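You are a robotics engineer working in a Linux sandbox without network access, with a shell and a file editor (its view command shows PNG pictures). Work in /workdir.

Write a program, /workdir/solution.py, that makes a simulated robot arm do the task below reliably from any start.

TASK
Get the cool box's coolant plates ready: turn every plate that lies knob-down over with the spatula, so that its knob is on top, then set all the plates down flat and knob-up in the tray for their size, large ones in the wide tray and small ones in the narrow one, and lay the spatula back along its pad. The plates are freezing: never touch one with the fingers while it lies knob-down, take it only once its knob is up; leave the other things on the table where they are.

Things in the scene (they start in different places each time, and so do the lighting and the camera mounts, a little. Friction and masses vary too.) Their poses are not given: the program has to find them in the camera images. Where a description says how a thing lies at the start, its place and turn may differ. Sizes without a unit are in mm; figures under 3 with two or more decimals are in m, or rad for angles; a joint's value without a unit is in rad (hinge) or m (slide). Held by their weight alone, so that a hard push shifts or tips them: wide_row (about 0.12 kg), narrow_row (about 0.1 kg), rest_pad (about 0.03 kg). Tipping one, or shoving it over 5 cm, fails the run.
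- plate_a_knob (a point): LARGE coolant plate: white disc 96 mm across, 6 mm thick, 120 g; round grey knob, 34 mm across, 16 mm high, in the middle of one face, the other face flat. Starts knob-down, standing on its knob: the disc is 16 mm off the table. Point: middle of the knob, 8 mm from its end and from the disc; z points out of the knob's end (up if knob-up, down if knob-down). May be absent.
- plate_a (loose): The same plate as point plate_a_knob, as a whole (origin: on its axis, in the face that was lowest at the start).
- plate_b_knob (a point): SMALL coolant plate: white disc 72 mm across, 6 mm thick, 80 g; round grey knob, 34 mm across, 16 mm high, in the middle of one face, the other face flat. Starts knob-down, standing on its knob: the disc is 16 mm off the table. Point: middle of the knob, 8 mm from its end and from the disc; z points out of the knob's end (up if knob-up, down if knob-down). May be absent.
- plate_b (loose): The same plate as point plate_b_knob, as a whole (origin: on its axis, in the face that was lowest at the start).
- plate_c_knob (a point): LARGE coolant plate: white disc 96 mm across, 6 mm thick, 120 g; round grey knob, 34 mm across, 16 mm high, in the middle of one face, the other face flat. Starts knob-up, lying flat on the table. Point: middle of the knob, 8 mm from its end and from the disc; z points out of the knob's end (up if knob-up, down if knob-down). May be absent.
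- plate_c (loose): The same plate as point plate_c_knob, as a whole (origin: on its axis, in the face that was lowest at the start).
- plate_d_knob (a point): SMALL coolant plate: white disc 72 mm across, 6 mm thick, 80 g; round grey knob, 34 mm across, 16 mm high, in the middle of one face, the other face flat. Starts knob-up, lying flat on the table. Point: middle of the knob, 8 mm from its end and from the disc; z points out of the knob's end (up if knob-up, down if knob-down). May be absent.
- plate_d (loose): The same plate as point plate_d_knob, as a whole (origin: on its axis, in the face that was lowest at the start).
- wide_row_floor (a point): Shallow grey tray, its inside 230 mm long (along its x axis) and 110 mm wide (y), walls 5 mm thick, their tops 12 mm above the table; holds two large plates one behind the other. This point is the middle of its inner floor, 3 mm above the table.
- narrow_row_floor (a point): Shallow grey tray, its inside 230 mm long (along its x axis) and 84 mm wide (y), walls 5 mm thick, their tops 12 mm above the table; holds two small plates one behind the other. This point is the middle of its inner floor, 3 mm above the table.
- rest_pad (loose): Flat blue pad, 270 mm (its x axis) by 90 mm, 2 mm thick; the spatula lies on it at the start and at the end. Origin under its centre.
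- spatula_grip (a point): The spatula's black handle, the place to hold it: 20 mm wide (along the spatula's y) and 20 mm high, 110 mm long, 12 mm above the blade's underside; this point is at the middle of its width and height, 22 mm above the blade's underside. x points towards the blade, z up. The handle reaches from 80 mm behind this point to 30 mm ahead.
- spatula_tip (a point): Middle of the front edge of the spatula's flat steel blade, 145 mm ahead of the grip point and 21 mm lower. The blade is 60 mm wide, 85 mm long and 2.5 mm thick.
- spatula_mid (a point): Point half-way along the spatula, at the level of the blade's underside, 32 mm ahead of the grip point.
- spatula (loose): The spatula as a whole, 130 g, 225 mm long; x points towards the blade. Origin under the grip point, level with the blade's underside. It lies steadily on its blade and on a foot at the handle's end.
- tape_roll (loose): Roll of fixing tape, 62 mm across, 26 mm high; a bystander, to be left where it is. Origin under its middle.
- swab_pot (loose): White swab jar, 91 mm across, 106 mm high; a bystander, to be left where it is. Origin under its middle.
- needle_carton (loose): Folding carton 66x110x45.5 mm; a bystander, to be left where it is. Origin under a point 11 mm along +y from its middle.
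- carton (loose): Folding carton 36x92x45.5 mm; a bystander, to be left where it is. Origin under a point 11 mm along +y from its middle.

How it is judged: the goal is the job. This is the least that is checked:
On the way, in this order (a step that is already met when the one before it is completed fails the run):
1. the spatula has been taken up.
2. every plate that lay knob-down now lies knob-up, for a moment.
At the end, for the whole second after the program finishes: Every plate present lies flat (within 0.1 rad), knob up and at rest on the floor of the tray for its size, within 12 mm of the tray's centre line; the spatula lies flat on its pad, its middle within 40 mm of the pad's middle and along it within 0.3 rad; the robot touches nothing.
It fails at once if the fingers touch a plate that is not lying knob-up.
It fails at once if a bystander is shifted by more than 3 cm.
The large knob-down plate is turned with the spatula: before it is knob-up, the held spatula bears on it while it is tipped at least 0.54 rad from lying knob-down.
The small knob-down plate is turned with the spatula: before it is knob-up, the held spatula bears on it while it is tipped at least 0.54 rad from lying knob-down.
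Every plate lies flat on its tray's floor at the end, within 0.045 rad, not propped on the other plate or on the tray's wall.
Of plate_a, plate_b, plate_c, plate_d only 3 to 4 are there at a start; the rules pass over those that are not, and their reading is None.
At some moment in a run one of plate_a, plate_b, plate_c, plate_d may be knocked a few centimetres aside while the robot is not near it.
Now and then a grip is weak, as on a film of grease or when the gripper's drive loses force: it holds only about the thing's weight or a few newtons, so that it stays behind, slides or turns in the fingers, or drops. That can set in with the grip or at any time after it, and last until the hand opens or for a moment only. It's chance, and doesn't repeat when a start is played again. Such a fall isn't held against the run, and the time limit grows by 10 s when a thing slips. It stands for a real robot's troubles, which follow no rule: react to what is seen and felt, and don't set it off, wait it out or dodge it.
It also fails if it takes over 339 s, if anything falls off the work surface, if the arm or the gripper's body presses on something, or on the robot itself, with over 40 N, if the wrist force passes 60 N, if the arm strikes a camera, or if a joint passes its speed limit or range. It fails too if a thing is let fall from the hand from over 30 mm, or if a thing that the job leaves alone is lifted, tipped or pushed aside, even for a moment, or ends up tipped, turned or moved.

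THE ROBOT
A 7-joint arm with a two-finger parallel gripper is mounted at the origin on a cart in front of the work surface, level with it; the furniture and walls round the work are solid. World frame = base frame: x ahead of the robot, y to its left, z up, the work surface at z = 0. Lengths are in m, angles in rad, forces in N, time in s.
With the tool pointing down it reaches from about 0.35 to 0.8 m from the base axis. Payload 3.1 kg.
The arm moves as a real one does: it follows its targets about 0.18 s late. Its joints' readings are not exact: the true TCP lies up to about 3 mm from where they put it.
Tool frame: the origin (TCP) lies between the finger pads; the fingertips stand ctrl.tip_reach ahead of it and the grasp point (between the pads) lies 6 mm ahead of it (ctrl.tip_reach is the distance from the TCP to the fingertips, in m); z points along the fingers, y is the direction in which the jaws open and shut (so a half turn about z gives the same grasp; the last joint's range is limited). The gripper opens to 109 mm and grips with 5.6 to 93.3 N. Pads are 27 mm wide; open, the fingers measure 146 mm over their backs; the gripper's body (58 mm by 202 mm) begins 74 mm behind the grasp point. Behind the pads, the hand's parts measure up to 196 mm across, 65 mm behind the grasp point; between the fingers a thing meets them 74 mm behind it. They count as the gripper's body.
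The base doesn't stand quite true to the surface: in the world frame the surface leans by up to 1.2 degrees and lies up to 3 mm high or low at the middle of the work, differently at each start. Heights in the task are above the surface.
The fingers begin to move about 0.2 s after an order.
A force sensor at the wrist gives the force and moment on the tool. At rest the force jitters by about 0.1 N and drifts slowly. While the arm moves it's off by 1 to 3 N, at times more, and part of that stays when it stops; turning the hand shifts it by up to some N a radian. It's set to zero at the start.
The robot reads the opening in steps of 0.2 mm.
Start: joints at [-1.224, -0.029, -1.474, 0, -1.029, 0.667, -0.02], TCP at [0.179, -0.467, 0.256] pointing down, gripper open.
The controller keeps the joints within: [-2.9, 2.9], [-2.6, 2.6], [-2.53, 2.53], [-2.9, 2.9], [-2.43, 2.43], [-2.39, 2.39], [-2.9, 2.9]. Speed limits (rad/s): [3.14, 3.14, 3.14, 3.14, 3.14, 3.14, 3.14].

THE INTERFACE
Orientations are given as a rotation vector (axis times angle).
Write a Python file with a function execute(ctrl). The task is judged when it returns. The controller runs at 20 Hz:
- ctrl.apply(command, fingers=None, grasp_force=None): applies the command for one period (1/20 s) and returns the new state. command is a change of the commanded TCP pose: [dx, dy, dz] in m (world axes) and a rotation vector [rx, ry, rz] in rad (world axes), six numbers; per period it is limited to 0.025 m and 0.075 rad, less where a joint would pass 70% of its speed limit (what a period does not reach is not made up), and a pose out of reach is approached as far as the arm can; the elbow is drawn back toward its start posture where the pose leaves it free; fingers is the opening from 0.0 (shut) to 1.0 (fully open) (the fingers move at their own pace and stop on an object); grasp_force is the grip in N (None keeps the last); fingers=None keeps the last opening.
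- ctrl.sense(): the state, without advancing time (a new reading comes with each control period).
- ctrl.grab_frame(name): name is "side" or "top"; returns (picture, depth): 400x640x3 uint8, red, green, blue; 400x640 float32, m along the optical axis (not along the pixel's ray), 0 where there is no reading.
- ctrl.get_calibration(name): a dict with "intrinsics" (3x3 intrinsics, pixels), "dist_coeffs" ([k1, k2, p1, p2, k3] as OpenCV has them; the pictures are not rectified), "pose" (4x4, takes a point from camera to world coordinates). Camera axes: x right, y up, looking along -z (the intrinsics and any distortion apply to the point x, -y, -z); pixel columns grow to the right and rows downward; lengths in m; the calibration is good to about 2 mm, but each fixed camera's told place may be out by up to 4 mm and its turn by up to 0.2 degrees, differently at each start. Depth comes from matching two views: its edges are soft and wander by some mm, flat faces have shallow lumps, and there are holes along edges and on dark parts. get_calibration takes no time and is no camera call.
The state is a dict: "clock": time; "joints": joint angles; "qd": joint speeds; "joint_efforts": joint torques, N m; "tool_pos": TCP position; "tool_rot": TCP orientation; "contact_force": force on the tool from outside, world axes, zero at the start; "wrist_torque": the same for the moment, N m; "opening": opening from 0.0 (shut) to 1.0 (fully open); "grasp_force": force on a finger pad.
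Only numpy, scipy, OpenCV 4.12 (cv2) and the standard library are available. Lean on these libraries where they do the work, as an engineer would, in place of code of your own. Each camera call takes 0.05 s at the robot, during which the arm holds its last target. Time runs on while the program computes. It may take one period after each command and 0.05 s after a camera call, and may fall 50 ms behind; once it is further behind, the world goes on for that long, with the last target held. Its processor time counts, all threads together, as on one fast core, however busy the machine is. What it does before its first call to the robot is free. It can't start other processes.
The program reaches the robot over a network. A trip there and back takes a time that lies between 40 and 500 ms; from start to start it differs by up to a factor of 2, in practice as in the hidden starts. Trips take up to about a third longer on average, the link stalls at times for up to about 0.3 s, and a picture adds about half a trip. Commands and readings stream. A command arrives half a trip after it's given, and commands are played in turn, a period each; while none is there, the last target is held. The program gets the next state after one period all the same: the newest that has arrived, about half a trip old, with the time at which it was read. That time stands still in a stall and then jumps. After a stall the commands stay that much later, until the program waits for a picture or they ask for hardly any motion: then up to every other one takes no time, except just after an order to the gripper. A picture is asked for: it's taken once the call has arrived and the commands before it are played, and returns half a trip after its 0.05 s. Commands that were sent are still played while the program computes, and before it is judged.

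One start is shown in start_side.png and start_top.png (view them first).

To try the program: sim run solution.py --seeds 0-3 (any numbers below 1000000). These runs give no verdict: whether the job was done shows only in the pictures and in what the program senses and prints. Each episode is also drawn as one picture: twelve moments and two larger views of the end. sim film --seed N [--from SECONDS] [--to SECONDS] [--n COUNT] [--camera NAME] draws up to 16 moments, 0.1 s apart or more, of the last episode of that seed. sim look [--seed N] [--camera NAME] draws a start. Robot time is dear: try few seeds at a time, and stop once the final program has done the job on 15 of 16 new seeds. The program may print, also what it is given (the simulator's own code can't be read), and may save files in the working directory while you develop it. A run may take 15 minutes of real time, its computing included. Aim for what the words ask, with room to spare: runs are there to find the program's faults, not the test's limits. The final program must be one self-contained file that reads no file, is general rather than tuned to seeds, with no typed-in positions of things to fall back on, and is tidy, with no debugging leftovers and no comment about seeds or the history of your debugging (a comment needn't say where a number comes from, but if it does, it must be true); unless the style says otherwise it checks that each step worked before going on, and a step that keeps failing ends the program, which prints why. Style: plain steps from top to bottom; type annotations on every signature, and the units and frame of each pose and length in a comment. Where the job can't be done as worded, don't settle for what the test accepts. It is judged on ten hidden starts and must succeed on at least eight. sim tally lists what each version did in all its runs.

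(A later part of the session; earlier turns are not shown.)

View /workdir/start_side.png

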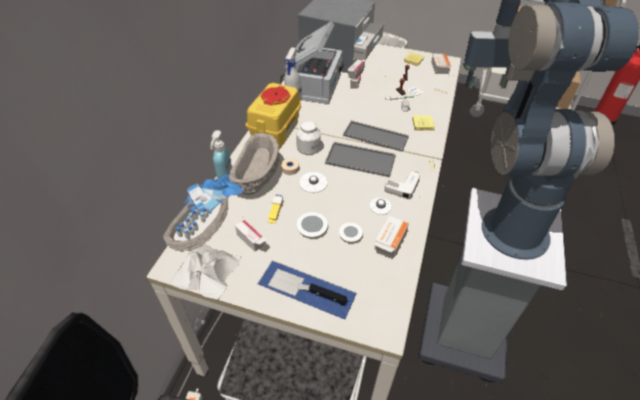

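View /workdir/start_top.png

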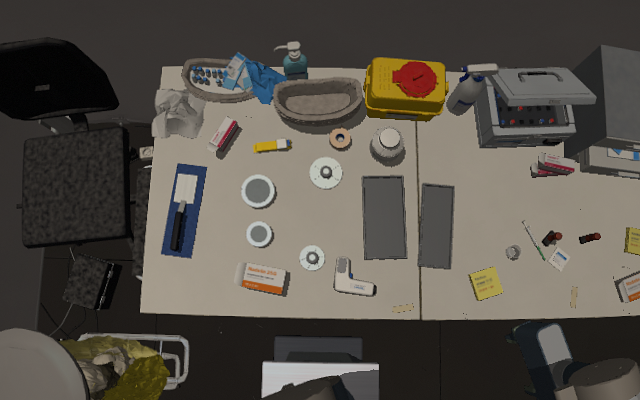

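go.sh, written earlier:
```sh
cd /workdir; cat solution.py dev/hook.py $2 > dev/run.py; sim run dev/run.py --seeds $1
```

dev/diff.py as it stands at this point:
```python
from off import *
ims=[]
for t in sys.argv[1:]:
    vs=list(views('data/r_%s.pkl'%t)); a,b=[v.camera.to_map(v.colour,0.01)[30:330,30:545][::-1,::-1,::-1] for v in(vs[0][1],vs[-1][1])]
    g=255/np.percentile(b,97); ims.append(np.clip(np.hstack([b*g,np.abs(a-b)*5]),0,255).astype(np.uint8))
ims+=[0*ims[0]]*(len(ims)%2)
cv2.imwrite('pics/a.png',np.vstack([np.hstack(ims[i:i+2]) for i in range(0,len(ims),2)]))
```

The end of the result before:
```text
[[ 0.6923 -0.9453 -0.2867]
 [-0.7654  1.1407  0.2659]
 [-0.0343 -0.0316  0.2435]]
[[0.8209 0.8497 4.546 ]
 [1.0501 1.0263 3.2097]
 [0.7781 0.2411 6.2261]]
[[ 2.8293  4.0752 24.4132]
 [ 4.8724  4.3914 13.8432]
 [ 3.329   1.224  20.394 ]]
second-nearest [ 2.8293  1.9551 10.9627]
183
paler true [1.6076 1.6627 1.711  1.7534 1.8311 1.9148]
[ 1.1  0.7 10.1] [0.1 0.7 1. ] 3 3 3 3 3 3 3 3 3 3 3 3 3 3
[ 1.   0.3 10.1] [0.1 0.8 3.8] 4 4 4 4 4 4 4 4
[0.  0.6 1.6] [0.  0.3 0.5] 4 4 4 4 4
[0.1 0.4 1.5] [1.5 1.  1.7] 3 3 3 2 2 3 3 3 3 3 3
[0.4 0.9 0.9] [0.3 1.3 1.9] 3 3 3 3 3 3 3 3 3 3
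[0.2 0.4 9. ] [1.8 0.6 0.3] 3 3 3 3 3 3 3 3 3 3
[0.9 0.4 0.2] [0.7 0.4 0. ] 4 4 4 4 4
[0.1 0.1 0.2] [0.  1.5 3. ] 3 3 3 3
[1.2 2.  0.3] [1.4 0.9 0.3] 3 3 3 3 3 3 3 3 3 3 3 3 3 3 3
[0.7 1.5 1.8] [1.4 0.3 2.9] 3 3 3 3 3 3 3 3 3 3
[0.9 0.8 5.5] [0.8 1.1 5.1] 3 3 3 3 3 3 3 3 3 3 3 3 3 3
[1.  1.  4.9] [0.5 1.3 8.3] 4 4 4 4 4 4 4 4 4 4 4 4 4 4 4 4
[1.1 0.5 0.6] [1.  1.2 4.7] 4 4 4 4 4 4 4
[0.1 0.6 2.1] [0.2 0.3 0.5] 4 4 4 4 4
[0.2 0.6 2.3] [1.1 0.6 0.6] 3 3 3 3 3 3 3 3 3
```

```bash
cd /workdir; awk 'length>118{print FNR": "length}' solution.py; bash dev/go.sh 100,103,234 | grep -v -e ' plan \[' -e qmax
```

```text
seed 100: ran (188.77 s, 11.53 s of it while the program computed)
  peaks (forces smoothed over 0.04 s; joint_speed as a share of its limit): {'wrist_N': 15.79, 'joint_speed': 0.34}
  printed:
    0.9 see L^(633,23) S^(504,-18) Lv(627,208) spat [2. 5.] 0.10 h32 pad [504. 396.]
    tag 504_396
    18.9 see S^(526,-13) L^(633,23) Lv(628,208) spat [2. 5.] 0.09 h33 pad [504. 396.]
    While trying to match the camera to the arm: the plate is not where the jaws left it.
    21.1 see L^(632,23) S^(526,-13) Lv(628,208) spat [2. 5.] 0.10 h32 pad [504. 396.]
    21.1 plan None (0.048, 2.2, 0, array([561., 300.]))
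    40.9 see S^(526,-13) L^(620,-51) Lv(628,208) spat [2. 5.] 0.09 h33 pad [504. 396.]
    40.9 plan None (0.048, -1.5, 35, array([636.,  96.]))
    53.2 see S^(526,-13) L^(620,-51) Lv(628,208) 
    53.2 plan None (0.048, -1.5, 35, array([636.,  96.]))
    53.2 turn
    While trying to turn the plates over: the blade does not meet the surface.
    72.7 see S^(526,-13) L^(620,-51) Lv(628,208) spat [ 2. -4.] -0.02 h32 pad [504. 396.]
    72.7 plan None (0.048, -1.5, 35, array([636.,  96.]))
    85.4 see S^(526,-13) L^(620,-51) Lv(628,208) 
    85.4 plan None (0.048, -1.5, 35, array([636.,  96.]))
    85.4 turn
    98.5 see S^(527,-13) L^(636,98) L^(620,-51) 
    109.0 see S^(526,-13) L^(636,98) L^(620,-51) spat [-1. -4.] -0.01 h33 pad [504. 396.]
    126.6 see S^(526,-13) L^(620,-51) L^(636,94) spat [-1. -4.] -0.01 h33 pad [504. 396.]
    126.6 cal [0.839  3.9339 0.5877]
    145.0 see S[-49.8,-0.1] L^(620,-51) L^(636,94) spat [-1. -4.] -0.01 h32 pad [504. 396.]
    163.8 see S[-50.3,-0.1] L[-52.9,-0.4] L^(636,94) spat [-1. -5.] -0.01 h33 pad [504. 396.]
    184.3 see L[53.6,-1.4] S[-50.1,-0.5] L[-53.4,-1.3] spat [-1. -5.] -0.01 h33 pad [504. 396.]
    186.1 see L[53.2,-1.6] S[-50.2,-0.4] L[-54.5,-0.9] spat [-1. -5.] -0.01 h33 pad [504. 396.]
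    Done: 3 plates lie knob-up in their trays, at most 1.6 mm off the centre line; the spatula lies on its pad.
    touches 6.1 6.5 8.4 3.6 -7.0t 12.9 1.8 -1.2t 11.8 5.1 5.6 10.1 5.7 10.1 6.0 10.0
seed 103: ran (137.41 s, 7.78 s of it while the program computed)
  peaks (forces smoothed over 0.04 s; joint_speed as a share of its limit): {'wrist_N': 16.1, 'joint_speed': 0.45}
  printed:
    1.0 see S^(583,4) Lv(615,206) Sv(495,191) spat [12. -3.] -0.05 h32 pad [490. 430.]
    tag 490_430
    20.4 see S^(584,14) Lv(615,206) Sv(495,191) spat [12. -3.] -0.05 h33 pad [490. 430.]
    20.4 cal [ -1.077  -10.0141  -3.5484]
    20.4 plan None (0.036, -1.5, 11, array([501., 101.]))
    33.8 see S^(584,13) Lv(615,207) Sv(504,164) 
    33.8 plan None (0.036, -1.8, 10, array([483.,  76.]))
    33.8 turn
    47.6 see S^(487,77) S^(584,14) Lv(615,207) 
    47.6 plan None (0.048, 1.8, 10, array([589., 317.]))
    47.6 turn
    61.5 see S^(487,77) S^(584,14) L^(590,311) 
    72.8 see S^(487,77) S^(584,14) L^(590,311) spat [-1. -1.] -0.01 h34 pad [490. 430.]
    92.3 see S[-50.5,-1.2] S^(584,14) L^(591,311) spat [-0. -1.] -0.01 h33 pad [490. 430.]
    112.3 see S[-50.4,-1.5] S[48.9,-0.6] L^(591,311) spat [-1. -1.] -0.01 h33 pad [490. 430.]
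    133.1 see S[-50.3,-1.6] L[-54.2,1.6] S[48.9,-0.7] spat [-1. -1.] -0.01 h33 pad [490. 430.]
    134.9 see S[-50.4,-1.3] L[-54.2,1.7] S[48.9,-0.6] spat [-1. -1.] -0.01 h33 pad [490. 430.]
    Done: 3 plates lie knob-up in their trays, at most 1.7 mm off the centre line; the spatula lies on its pad.
    touches 2.5 1.4 -1.0t -1.1t 11.3 6.0 11.8 5.9 11.5 5.3 12.4
seed 234: ran (143.0 s, 7.77 s of it while the program computed)
  peaks (forces smoothed over 0.04 s; joint_speed as a share of its limit): {'wrist_N': 20.79, 'joint_speed': 0.39}
  printed:
    1.2 see S^(439,52) Lv(503,204) Sv(640,124) spat [3. 3.] -0.10 h34 pad [538. 432.]
    tag 538_432
    20.6 see S^(440,51) Lv(502,204) Sv(640,125) spat [3. 3.] -0.10 h34 pad [538. 432.]
    20.6 cal [-1.0079  0.8988  0.0853]
    20.6 plan None (0.036, 1.3, 30, array([664., 212.]))
    34.7 see S^(440,50) Lv(502,204) Sv(674,140) 
    34.7 plan None (0.048, -1.1, 5, array([554., 103.]))
    34.7 turn
    48.4 see S^(440,51) L^(547,108) Sv(674,140) 
    48.4 plan None (0.036, 1.3, 5, array([699., 227.]))
    48.4 turn
    62.5 see S^(440,50) L^(548,108) S^(692,221) 
    74.2 see S^(440,51) S^(693,222) L^(548,109) spat [ 1. -0.] -0.01 h34 pad [538. 432.]
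    94.4 see S[-49.7,-1.1] S^(692,222) L^(548,109) spat [ 0. -1.] -0.01 h35 pad [538. 432.]
    116.9 see S[-50.5,-0.9] S[48.1,-0.1] L^(548,109) spat [ 1. -0.] -0.01 h34 pad [538. 432.]
    138.4 see L[-53.1,-1.4] S[49.3,-0.4] S[-49.8,-1.0] spat [1. 0.] -0.01 h33 pad [538. 432.]
    140.2 see S[-50.0,-0.8] L[-53.1,-0.9] S[49.3,-0.4] spat [ 1. -0.] -0.01 h34 pad [538. 432.]
    Done: 3 plates lie knob-up in their trays, at most 0.9 mm off the centre line; the spatula lies on its pad.
    touches 6.1 2.9 -1.2t -1.7t 14.0 6.0 10.7 5.9 10.3 6.5 10.7
seed 100 drawn, picture: /workdir/pics/film_88_100.png
seed 103 drawn, picture: /workdir/pics/film_88_103.png
seed 234 drawn, picture: /workdir/pics/film_88_234.png
3 run
```

```bash
cd /workdir; md5sum solution.py; python3 - <<'E'
import pickle,numpy as np
np.set_printoptions(suppress=True,linewidth=200,precision=3)
T=np.array(pickle.load(open('data/r_504_396.pkl','rb'))['trace'])
print('t x y z head pitch open gripN Fx Fy Fz Mx My Mz')
print(T[(T[:,0]>50)&(T[:,0]<70)][::10,:14])
print(T[(T[:,0]>89)&(T[:,0]<93)][::8,:14])
E
```

```text
cc3a1dc12bbb78573e3e0f7784052995  solution.py
t x y z head pitch open gripN Fx Fy Fz Mx My Mz
[[50.033  0.484  0.398  0.001  0.147  0.     0.052  0.048 -0.043  0.196  1.138  0.019  0.028  0.003]
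 [50.517  0.484  0.398  0.01   0.147  0.     0.052  5.311 -1.488 -0.209 10.577 -0.578  0.362 -0.062]
 [51.025  0.484  0.398  0.012  0.147  0.     0.052  0.     0.039  0.982 -0.384  0.073 -0.02  -0.012]
 [51.533  0.484  0.398  0.012  0.147  0.     0.03   0.     0.359  1.028 -0.118  0.056 -0.025  0.001]
 [52.025  0.484  0.398  0.013  0.147  0.     0.02  26.646  0.57   1.561 -0.075  0.149 -0.066 -0.009]
 [52.533  0.484  0.398  0.047  0.147  0.     0.02  80.     1.173  0.853 -1.45   0.06  -0.029 -0.012]
 [53.017  0.48   0.42   0.047  0.     0.     0.02  80.     0.316  0.255 -0.903 -0.003 -0.114  0.026]
 [54.592  0.492  0.419  0.047 -0.135  0.     0.02  79.999  0.58   0.654 -1.508  0.067 -0.039  0.015]
 [55.092  0.54   0.414  0.047 -0.67   0.     0.02  79.997  0.74   0.48  -2.369  0.068 -0.032  0.018]
 [55.592  0.587  0.409  0.047 -1.205  0.     0.02  79.995 -1.447  0.252 -1.885  0.051 -0.033  0.004]
 [56.075  0.614  0.406  0.047 -1.5    0.001  0.02  79.996 -0.386  0.086 -1.918  0.04  -0.043 -0.008]
 [56.583  0.614  0.401  0.053 -1.5    0.145  0.02  79.999 -0.977  0.64  -1.193  0.042  0.017 -0.004]
 [57.083  0.614  0.396  0.06  -1.5    0.307  0.02  80.    -0.538  0.188 -1.116 -0.311 -0.028 -0.003]
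 [57.583  0.614  0.396  0.06  -1.5    0.31   0.02  80.     0.073  0.11  -1.361 -0.542 -0.06   0.021]
 [58.092  0.614  0.396  0.057 -1.5    0.31   0.02  80.    -0.119  0.289 -1.571 -0.542 -0.063 -0.001]
 [58.592  0.614  0.396  0.054 -1.5    0.31   0.02  80.    -0.336  0.314 -1.47  -0.541 -0.045 -0.001]
 [59.092  0.614  0.396  0.051 -1.5    0.31   0.02  80.    -0.311  0.255 -1.817 -0.538 -0.054  0.018]
 [59.592  0.614  0.396  0.047 -1.5    0.31   0.02  80.    -0.161  0.52  -1.884 -0.544 -0.071  0.01 ]
 [60.092  0.614  0.396  0.044 -1.5    0.31   0.02  80.    -0.609  0.473 -1.697 -0.563 -0.058  0.015]
 [60.592  0.614  0.396  0.065 -1.5    0.31   0.02  80.    -0.055  0.559 -0.866 -0.565 -0.113 -0.004]
 [61.083  0.598  0.396  0.067 -1.313  0.273  0.02  80.    -1.248  0.292 -2.311 -0.563 -0.044 -0.002]
 [61.583  0.553  0.396  0.067 -0.777  0.166  0.02  79.995  0.019  1.705 -0.795 -0.355 -0.235  0.022]
 [62.083  0.507  0.396  0.067 -0.242  0.059  0.02  79.996  0.96   1.513 -1.344 -0.075 -0.237  0.008]
 [62.592  0.482  0.395  0.067  0.052  0.     0.02  79.998  0.366  1.36  -2.452  0.058 -0.018  0.001]
 [63.083  0.482  0.395  0.049  0.052  0.     0.02  25.     0.66   1.185 -0.445  0.059 -0.035 -0.003]
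 [63.592  0.482  0.395  0.036  0.052  0.     0.02  24.999  0.276  0.847 -1.828  0.082 -0.057 -0.021]
 [64.083  0.482  0.395  0.035  0.052  0.     0.02  25.     0.281  0.982 -1.544  0.07  -0.049  0.016]
 [64.592  0.482  0.395  0.031  0.052  0.     0.02  25.     0.634  0.953 -1.14   0.074 -0.047 -0.009]
 [65.092  0.482  0.395  0.027  0.052  0.     0.02  25.     0.453  1.267 -1.007  0.08  -0.043  0.007]
 [65.592  0.482  0.395  0.023  0.052  0.     0.02  25.001  0.106  0.905 -1.196  0.052 -0.044 -0.014]
 [66.092  0.482  0.395  0.019  0.052  0.     0.02  24.999  0.319  0.834 -1.447  0.065 -0.049  0.026]
 [66.583  0.482  0.395  0.015  0.052  0.     0.02  25.     0.579  1.271  0.907  0.016  0.134  0.027]
 [67.092  0.482  0.395  0.012  0.052  0.     0.02  25.001  3.125 -0.054  3.866 -0.303 -0.299  0.121]
 [67.583  0.482  0.395  0.013  0.052  0.     0.02  25.007  2.093 -1.488 14.217 -0.612 -0.059  0.085]
 [68.092  0.482  0.395  0.013  0.052  0.     0.04   0.     0.668  0.544 -0.38   0.06  -0.022 -0.006]
 [68.592  0.482  0.395  0.025  0.052  0.     0.052  0.     0.354  1.028 -0.198  0.053 -0.046 -0.005]
 [69.092  0.482  0.395  0.097  0.052  0.     0.052  0.     0.905  1.505 -1.388  0.088 -0.038 -0.003]
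 [69.583  0.481  0.393  0.13   0.049  0.     0.052  0.     1.169  1.742  1.695  0.072 -0.039 -0.022]]
[[89.025  0.614  0.397  0.058 -1.5    0.278  0.02  79.886 -0.948  0.649 -1.714 -0.284 -0.023  0.008]
 [89.425  0.614  0.396  0.06  -1.5    0.31   0.02  79.885 -0.273  0.001 -1.421 -0.556 -0.072 -0.006]
 [89.825  0.614  0.396  0.059 -1.5    0.31   0.02  79.885 -0.243  0.178 -1.518 -0.528 -0.064  0.01 ]
 [90.225  0.614  0.396  0.057 -1.5    0.31   0.02  79.885 -0.688  0.336 -1.825 -0.55  -0.046  0.016]
 [90.617  0.614  0.396  0.054 -1.5    0.31   0.02  79.886 -0.359  0.51  -1.915 -0.544 -0.048  0.008]
 [91.017  0.614  0.396  0.051 -1.5    0.31   0.02  79.886 -0.514  0.408 -1.762 -0.541 -0.046 -0.007]
 [91.417  0.614  0.396  0.048 -1.5    0.31   0.02  79.886 -0.598  0.272 -1.597 -0.552 -0.056  0.004]
 [91.825  0.614  0.396  0.051 -1.5    0.31   0.02  79.879 -2.013  1.059  5.438 -0.75   0.357 -0.062]
 [92.225  0.614  0.395  0.052 -1.5    0.31   0.02  79.885 -0.583  0.28  -0.44  -0.64  -0.056  0.002]
 [92.625  0.615  0.382  0.052 -1.5    0.31   0.02  79.885 -1.192  0.554 -1.751 -0.504 -0.074  0.001]]
```

```bash
cd /workdir; python3 - <<'E'
import pickle,numpy as np,glob
np.set_printoptions(suppress=True,linewidth=200,precision=4)
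T=np.array(pickle.load(open('data/r_504_396.pkl','rb'))['trace'])
print(T[(T[:,0]>51.4)&(T[:,0]<53.2)][:,[0,3,6,7,10,12,21]])
for f in sorted(glob.glob('data/r_*.pkl')):
    T=np.array(pickle.load(open(f,'rb'))['trace']); h=T[:,21]
    on=np.flatnonzero((h[1:]>0)&(h[:-1]==0))+1
    print(f[7:14],[(round(h[i]*1e3),round(T[i:i+14,7].min())) for i in on])
E
```

```text
[[51.425   0.012   0.0486  0.     -0.347  -0.025   0.    ]
 [51.4833  0.012   0.0395  0.     -0.4869 -0.0281  0.    ]
 [51.5333  0.012   0.0302  0.     -0.1178 -0.0253  0.    ]
 [51.5833  0.012   0.0204  0.0852 -0.0073 -0.0628  0.    ]
 [51.6333  0.012   0.0195 79.9633 -0.1388 -0.0237  0.    ]
 [51.6667  0.012   0.0195 79.9629  0.0651  0.0634  0.    ]
 [51.7333  0.012   0.0195 79.965  -0.6128 -0.064   0.    ]
 [51.775   0.012   0.0198 46.9918  0.0953 -0.0166  0.    ]
 [51.825   0.012   0.0198 28.4936 -0.2335 -0.0391  0.    ]
 [51.8833  0.012   0.0198 26.7931 -0.2924 -0.0493  0.    ]
 [51.925   0.012   0.0198 26.6715 -0.1345 -0.0292  0.    ]
 [51.9833  0.0122  0.0198 26.6472 -0.4049 -0.0745  0.0198]
 [52.025   0.013   0.0198 26.6459 -0.0748 -0.0657  0.0198]
 [52.075   0.015   0.0198 26.6443 -0.492  -0.0867  0.0198]
 [52.1333  0.0185  0.0198 26.6463 -0.6332 -0.0855  0.0198]
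 [52.1667  0.0235  0.0198 26.6454 -0.7108 -0.0648  0.0198]
 [52.225   0.0295  0.0198 26.6451 -0.7395 -0.1045  0.0198]
 [52.2833  0.0355  0.0198 26.6461 -2.0704 -0.0853  0.0198]
 [52.325   0.0405  0.0198 26.6452 -1.7349 -0.0412  0.0198]
 [52.375   0.044   0.0198 26.6445 -2.4072 -0.0328  0.0198]
 [52.4333  0.046   0.0198 26.6453 -2.4651 -0.0037  0.0198]
 [52.475   0.0468  0.0195 79.9999 -2.2736 -0.0298  0.0198]
 [52.5333  0.047   0.0195 79.9997 -1.4505 -0.0295  0.0198]
 [52.5667  0.047   0.0195 79.9991 -0.8156 -0.0321  0.0198]
 [52.6083  0.047   0.0195 80.     -0.6809 -0.0434  0.0198]
 [52.6083  0.047   0.0195 80.     -0.6809 -0.0434  0.0198]
 [52.7333  0.047   0.0195 80.0006 -0.5262 -0.0646  0.0198]
 [52.7833  0.047   0.0195 80.0002 -1.2382 -0.0688  0.0198]
 [52.825   0.047   0.0195 79.9992 -1.3097 -0.0237  0.0198]
 [52.8833  0.047   0.0195 79.999  -1.9714 -0.0193  0.0198]
 [52.9333  0.047   0.0195 79.9994 -1.7164 -0.0058  0.0198]
 [52.9833  0.047   0.0195 80.0004 -2.2056 -0.0626  0.0198]
 [53.0167  0.047   0.0195 80.0004 -0.9032 -0.1138  0.0198]
 [53.0833  0.047   0.0195 79.9989 -1.0774 -0.0651  0.0198]
 [53.1333  0.047   0.0195 79.9998 -1.0765 -0.0629  0.0198]
 [53.1833  0.047   0.0195 80.     -1.4556 -0.0386  0.0198]]
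490_430 [(20, 80), (33, 40), (33, 40), (33, 40)]
492_408 [(33, 40), (20, 80), (20, 80), (33, 40), (33, 40), (33, 40)]
500_439 [(20, 80), (33, 40), (20, 80)]
504_396 [(33, 40), (20, 27), (20, 80), (33, 40), (33, 29), (33, 40)]
514_358 [(20, 80)]
516_380 [(20, 80), (20, 80), (33, 40), (33, 40), (33, 40), (33, 40)]
516_435 [(20, 80), (33, 40), (33, 40), (33, 40)]
522_424 [(33, 40), (20, 80), (33, 40), (33, 40), (33, 40)]
524_382 [(20, 80)]
526_364 [(20, 80)]
533_350 [(20, 80), (20, 80), (20, 80), (33, 40), (33, 40), (33, 40), (33, 40), (33, 40)]
538_432 [(20, 80), (33, 40), (33, 40), (33, 40)]
547_341 [(20, 80), (33, 40), (33, 40), (33, 40)]
547_361 [(20, 80), (20, 80), (33, 28), (33, 40), (33, 40)]
548_385 [(20, 80), (20, 80), (20, 80), (33, 40), (33, 40), (33, 0), (33, 40), (33, 40), (33, 40)]
553_337 [(33, 40), (33, 40), (20, 80)]
567_376 [(20, 80)]
568_372 [(20, 10), (33, 28), (33, 40), (33, 40)]
```

```bash
cd /workdir; md5sum solution.py; for s in 300-303 304-307; do sim run solution.py --seeds $s; done 2>&1 | tee dev/final1.txt | grep -v printed:
```

```text
cc3a1dc12bbb78573e3e0f7784052995  solution.py
seed 300: ran (164.44 s, 8.71 s of it while the program computed)
  peaks (forces smoothed over 0.04 s; joint_speed as a share of its limit): {'wrist_N': 22.15, 'joint_speed': 0.44}
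    Done: 4 plates lie knob-up in their trays, at most 2.8 mm off the centre line; the spatula lies on its pad.
seed 301: ran (191.33 s, 12.05 s of it while the program computed)
  peaks (forces smoothed over 0.04 s; joint_speed as a share of its limit): {'wrist_N': 20.68, 'joint_speed': 0.5}
    Done: 4 plates lie knob-up in their trays, at most 1.1 mm off the centre line; the spatula lies on its pad.
seed 302: ran (140.71 s, 10.47 s of it while the program computed)
  peaks (forces smoothed over 0.04 s; joint_speed as a share of its limit): {'wrist_N': 16.51, 'joint_speed': 0.46}
    Done: 3 plates lie knob-up in their trays, at most 2.7 mm off the centre line; the spatula lies on its pad.
seed 303: ran (135.75 s, 7.83 s of it while the program computed)
  peaks (forces smoothed over 0.04 s; joint_speed as a share of its limit): {'wrist_N': 16.68, 'joint_speed': 0.4}
    Done: 3 plates lie knob-up in their trays, at most 1.1 mm off the centre line; the spatula lies on its pad.
seed 300 drawn, picture: /workdir/pics/film_92_300.png
seed 301 drawn, picture: /workdir/pics/film_92_301.png
seed 302 drawn, picture: /workdir/pics/film_92_302.png
seed 303 drawn, picture: /workdir/pics/film_92_303.png
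4 run
seed 304: ran (180.47 s, 15.13 s of it while the program computed)
  peaks (forces smoothed over 0.04 s; joint_speed as a share of its limit): {'wrist_N': 19.1, 'joint_speed': 0.42}
    While trying to turn the plates over: the blade does not meet the surface.
    Done: 3 plates lie knob-up in their trays, at most 2.0 mm off the centre line; the spatula lies on its pad.
seed 305: ran (124.17 s, 6.47 s of it while the program computed)
  peaks (forces smoothed over 0.04 s; joint_speed as a share of its limit): {'wrist_N': 17.93, 'joint_speed': 0.46}
    Done: 3 plates lie knob-up in their trays, at most 2.8 mm off the centre line; the spatula lies on its pad.
seed 306: ran (222.04 s, 14.42 s of it while the program computed)
  peaks (forces smoothed over 0.04 s; joint_speed as a share of its limit): {'wrist_N': 17.66, 'joint_speed': 0.36}
    While trying to turn the plates over: the blade does not meet the surface.
    Done: 4 plates lie knob-up in their trays, at most 1.4 mm off the centre line; the spatula lies on its pad.
seed 307: ran (121.31 s, 6.42 s of it while the program computed)
  peaks (forces smoothed over 0.04 s; joint_speed as a share of its limit): {'wrist_N': 18.45, 'joint_speed': 0.38}
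    Done: 3 plates lie knob-up in their trays, at most 0.3 mm off the centre line; the spatula lies on its pad.
seed 304 drawn, picture: /workdir/pics/film_96_304.png
seed 305 drawn, picture: /workdir/pics/film_96_305.png
seed 306 drawn, picture: /workdir/pics/film_96_306.png
seed 307 drawn, picture: /workdir/pics/film_96_307.png
4 run
```

```bash
cd /workdir; for s in 308-311 312-315; do sim run solution.py --seeds $s; done 2>&1 | tee dev/final2.txt | grep -v -e printed: -e drawn
```

```text
seed 308: ran (143.0 s, 7.93 s of it while the program computed)
  peaks (forces smoothed over 0.04 s; joint_speed as a share of its limit): {'wrist_N': 23.05, 'joint_speed': 0.37}
    Done: 3 plates lie knob-up in their trays, at most 0.9 mm off the centre line; the spatula lies on its pad.
seed 309: ran (135.93 s, 8.03 s of it while the program computed)
  peaks (forces smoothed over 0.04 s; joint_speed as a share of its limit): {'wrist_N': 15.4, 'joint_speed': 0.37}
    Done: 3 plates lie knob-up in their trays, at most 0.3 mm off the centre line; the spatula lies on its pad.
seed 310: ran (173.82 s, 12.94 s of it while the program computed)
  peaks (forces smoothed over 0.04 s; joint_speed as a share of its limit): {'wrist_N': 16.93, 'joint_speed': 0.45}
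    Done: 4 plates lie knob-up in their trays, at most 1.4 mm off the centre line; the spatula lies on its pad.
seed 311: ran (168.83 s, 8.97 s of it while the program computed)
  peaks (forces smoothed over 0.04 s; joint_speed as a share of its limit): {'wrist_N': 18.94, 'joint_speed': 0.46}
    Done: 4 plates lie knob-up in their trays, at most 1.4 mm off the centre line; the spatula lies on its pad.
4 run
seed 312: ran (167.32 s, 8.66 s of it while the program computed)
  peaks (forces smoothed over 0.04 s; joint_speed as a share of its limit): {'wrist_N': 18.57, 'joint_speed': 0.47}
    Done: 4 plates lie knob-up in their trays, at most 3.2 mm off the centre line; the spatula lies on its pad.
seed 313: ran (125.95 s, 6.38 s of it while the program computed)
  peaks (forces smoothed over 0.04 s; joint_speed as a share of its limit): {'wrist_N': 16.4, 'joint_speed': 0.34}
    Done: 3 plates lie knob-up in their trays, at most 0.8 mm off the centre line; the spatula lies on its pad.
seed 314: ran (156.81 s, 9.06 s of it while the program computed)
  peaks (forces smoothed over 0.04 s; joint_speed as a share of its limit): {'wrist_N': 18.43, 'joint_speed': 0.42}
    Done: 4 plates lie knob-up in their trays, at most 1.2 mm off the centre line; the spatula lies on its pad.
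seed 315: ran (158.0 s, 8.78 s of it while the program computed)
  peaks (forces smoothed over 0.04 s; joint_speed as a share of its limit): {'wrist_N': 17.04, 'joint_speed': 0.43}
    Done: 4 plates lie knob-up in their trays, at most 1.0 mm off the centre line; the spatula lies on its pad.
4 run
```

```bash
cd /workdir; sim look --seed 300 --camera top; for s in $(seq 301 315); do sim look --seed $s --camera top; done | tail -1; python3 - <<'E'
import cv2,glob,numpy as np,os
ims=[]
for s in range(300,316):
    f=cv2.imread(glob.glob(f'pics/film_*_{s}.png')[0]); e=f[675:,:600]
    c=cv2.resize(e[70:370,110:500],None,fx=1.25,fy=1.25,interpolation=cv2.INTER_CUBIC); cv2.putText(c,str(s),(4,18),0,.6,(0,255,255),2); ims.append(c)
cv2.imwrite('pics/a.png',np.vstack([np.hstack(ims[i:i+4]) for i in range(0,16,4)]))
E
sim film --seed 300 --from 0 --to 164 --n 2 --camera top; ls -t pics | head -4; sim tally
```

View /workdir/pics/a.png

```text
picture: /workdir/pics/look_1.png
picture: /workdir/pics/look_16.png
picture: /workdir/pics/part_5_300.png
part_5_300.png
a.png
look_16.png
look_15.png
version 1, dev/grab.py: 4 runs, on seeds 0-3; peak wrist force 1 N, highest fall 0 mm, largest shift of a thing to be left alone 0 mm
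version 2, dev/grab.py: 49 runs, on seeds 4-11,100,200-239; peak wrist force 1 N, highest fall 0 mm, largest shift of a thing to be left alone 0 mm
version 3, dev/ex1.py: 1 runs, on seeds 0; peak wrist force 18 N, highest fall 0 mm, largest shift of a thing to be left alone 0 mm
version 4, dev/run.py: 1 runs, on seeds 1; peak wrist force 16 N, highest fall 10 mm, largest shift of a thing to be left alone 0 mm
version 5, dev/run.py: 4 runs, on seeds 2-5; peak wrist force 23 N, highest fall 18 mm, largest shift of a thing to be left alone 0 mm
version 6, dev/run.py: 6 runs, on seeds 2-7; peak wrist force 23 N, highest fall 16 mm, largest shift of a thing to be left alone 0 mm
version 7, dev/run.py: 4 runs, on seeds 8-11; peak wrist force 19 N, highest fall 35 mm, largest shift of a thing to be left alone 0 mm
version 8, dev/run.py: 4 runs, on seeds 9-12; peak wrist force 20 N, highest fall 42 mm, largest shift of a thing to be left alone 0 mm
version 9, dev/run.py: 4 runs, on seeds 0,13-15; peak wrist force 19 N, highest fall 15 mm, largest shift of a thing to be left alone 0 mm
version 10, solution.py: 8 runs, on seeds 100-107; peak wrist force 22 N, highest fall 15 mm, largest shift of a thing to be left alone 0 mm
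version 11, dev/run.py: 3 runs, on seeds 100,103,234; peak wrist force 21 N, highest fall 19 mm, largest shift of a thing to be left alone 0 mm
version 12, solution.py as it stands: 16 runs, on seeds 300-315; peak wrist force 23 N, highest fall 19 mm, largest shift of a thing to be left alone 0 mm
```

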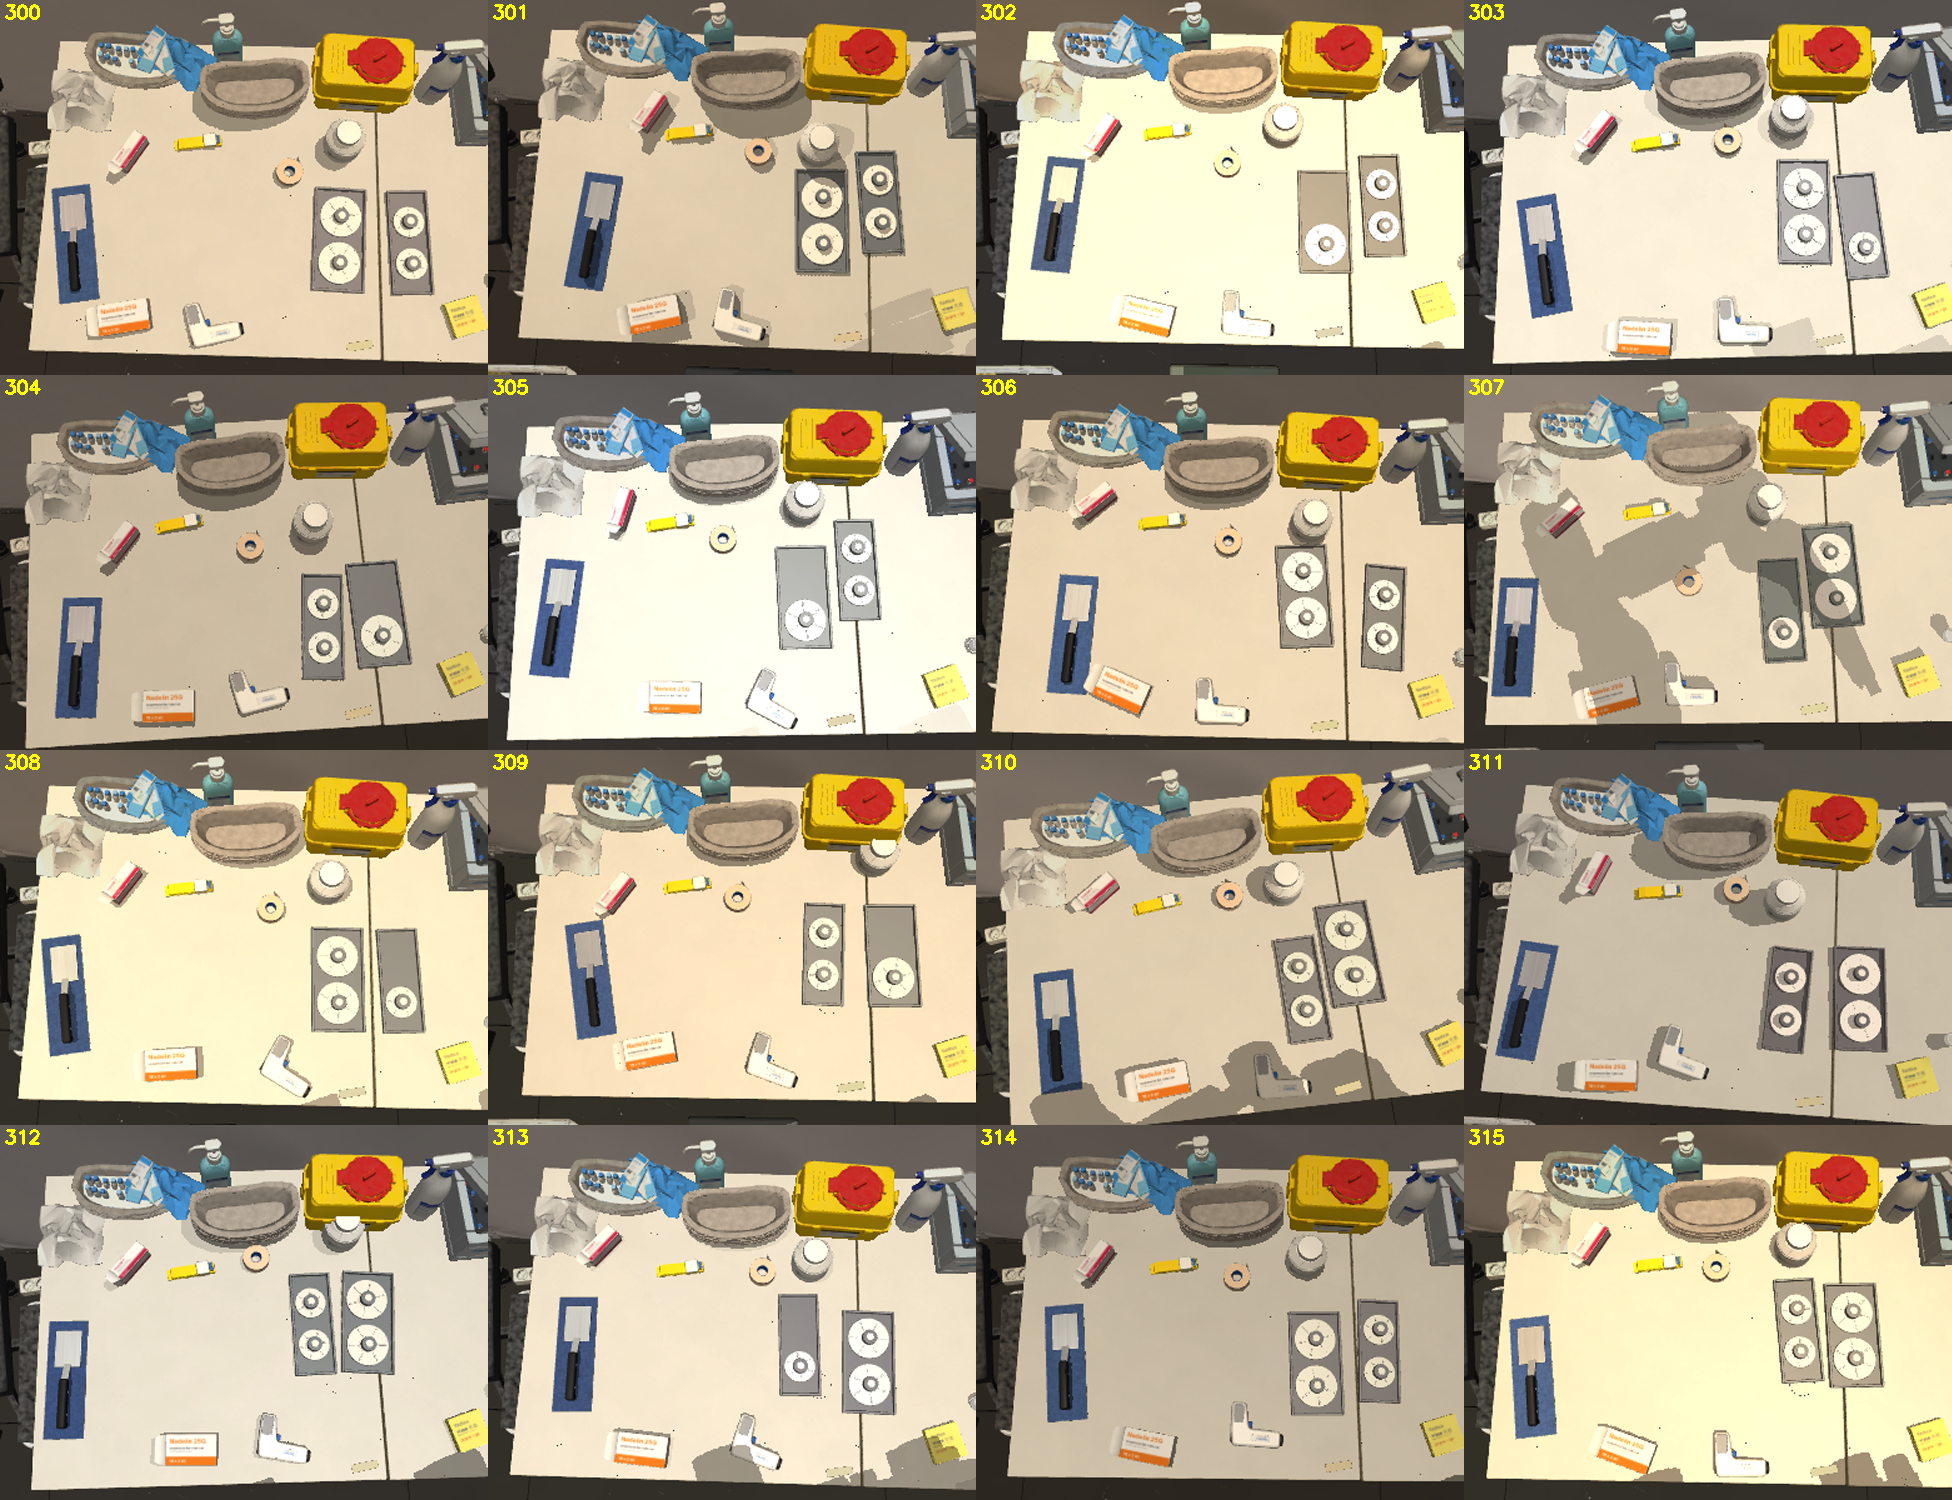

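```bash
cd /workdir; md5sum solution.py; grep -n -i -E "seed|debug|LOG\(|open\(|pickle|print" solution.py; python3 - <<'E'
import ast,re
s=open('solution.py').read(); t=ast.parse(s)
for n in ast.walk(t):
    if isinstance(n,ast.FunctionDef):
        if n.returns is None or any(a.annotation is None and a.arg!='self' for a in n.args.args): print('unannotated',n.name)
        if not n.name.startswith('__') and len(re.findall(r'\b'+n.name+r'\b',s))<2: print('unused',n.name)
for k in set(re.findall(r'\b[A-Z][A-Z_]{3,}\b',s)):
    if len(re.findall(r'\b'+k+r'\b',s))<2: print('once',k)
print(len(s.splitlines()),'lines')
E
```

```text
cc3a1dc12bbb78573e3e0f7784052995  solution.py
282:    bright = np.log(blue + 5) / 0.15
307:    plates, bright = [], np.log(view.colour[..., 2] + 5) / 0.15
353:    dark = -np.log(view.grey + 5) / 0.5
919:                print(f"While trying to {goal}: {mishap}.")
1151:    """Do the job; if a step keeps failing, stop and print why."""
1173:                print(f"Done: {len(scene.plates)} plates lie knob-up in their trays, at most "
1178:        print(f"Stopped: {reason}.")
unused execute
once MORPH_CLOSE
once BORDER_CONSTANT
once TABLE
once INTER_LINEAR
1178 lines
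```

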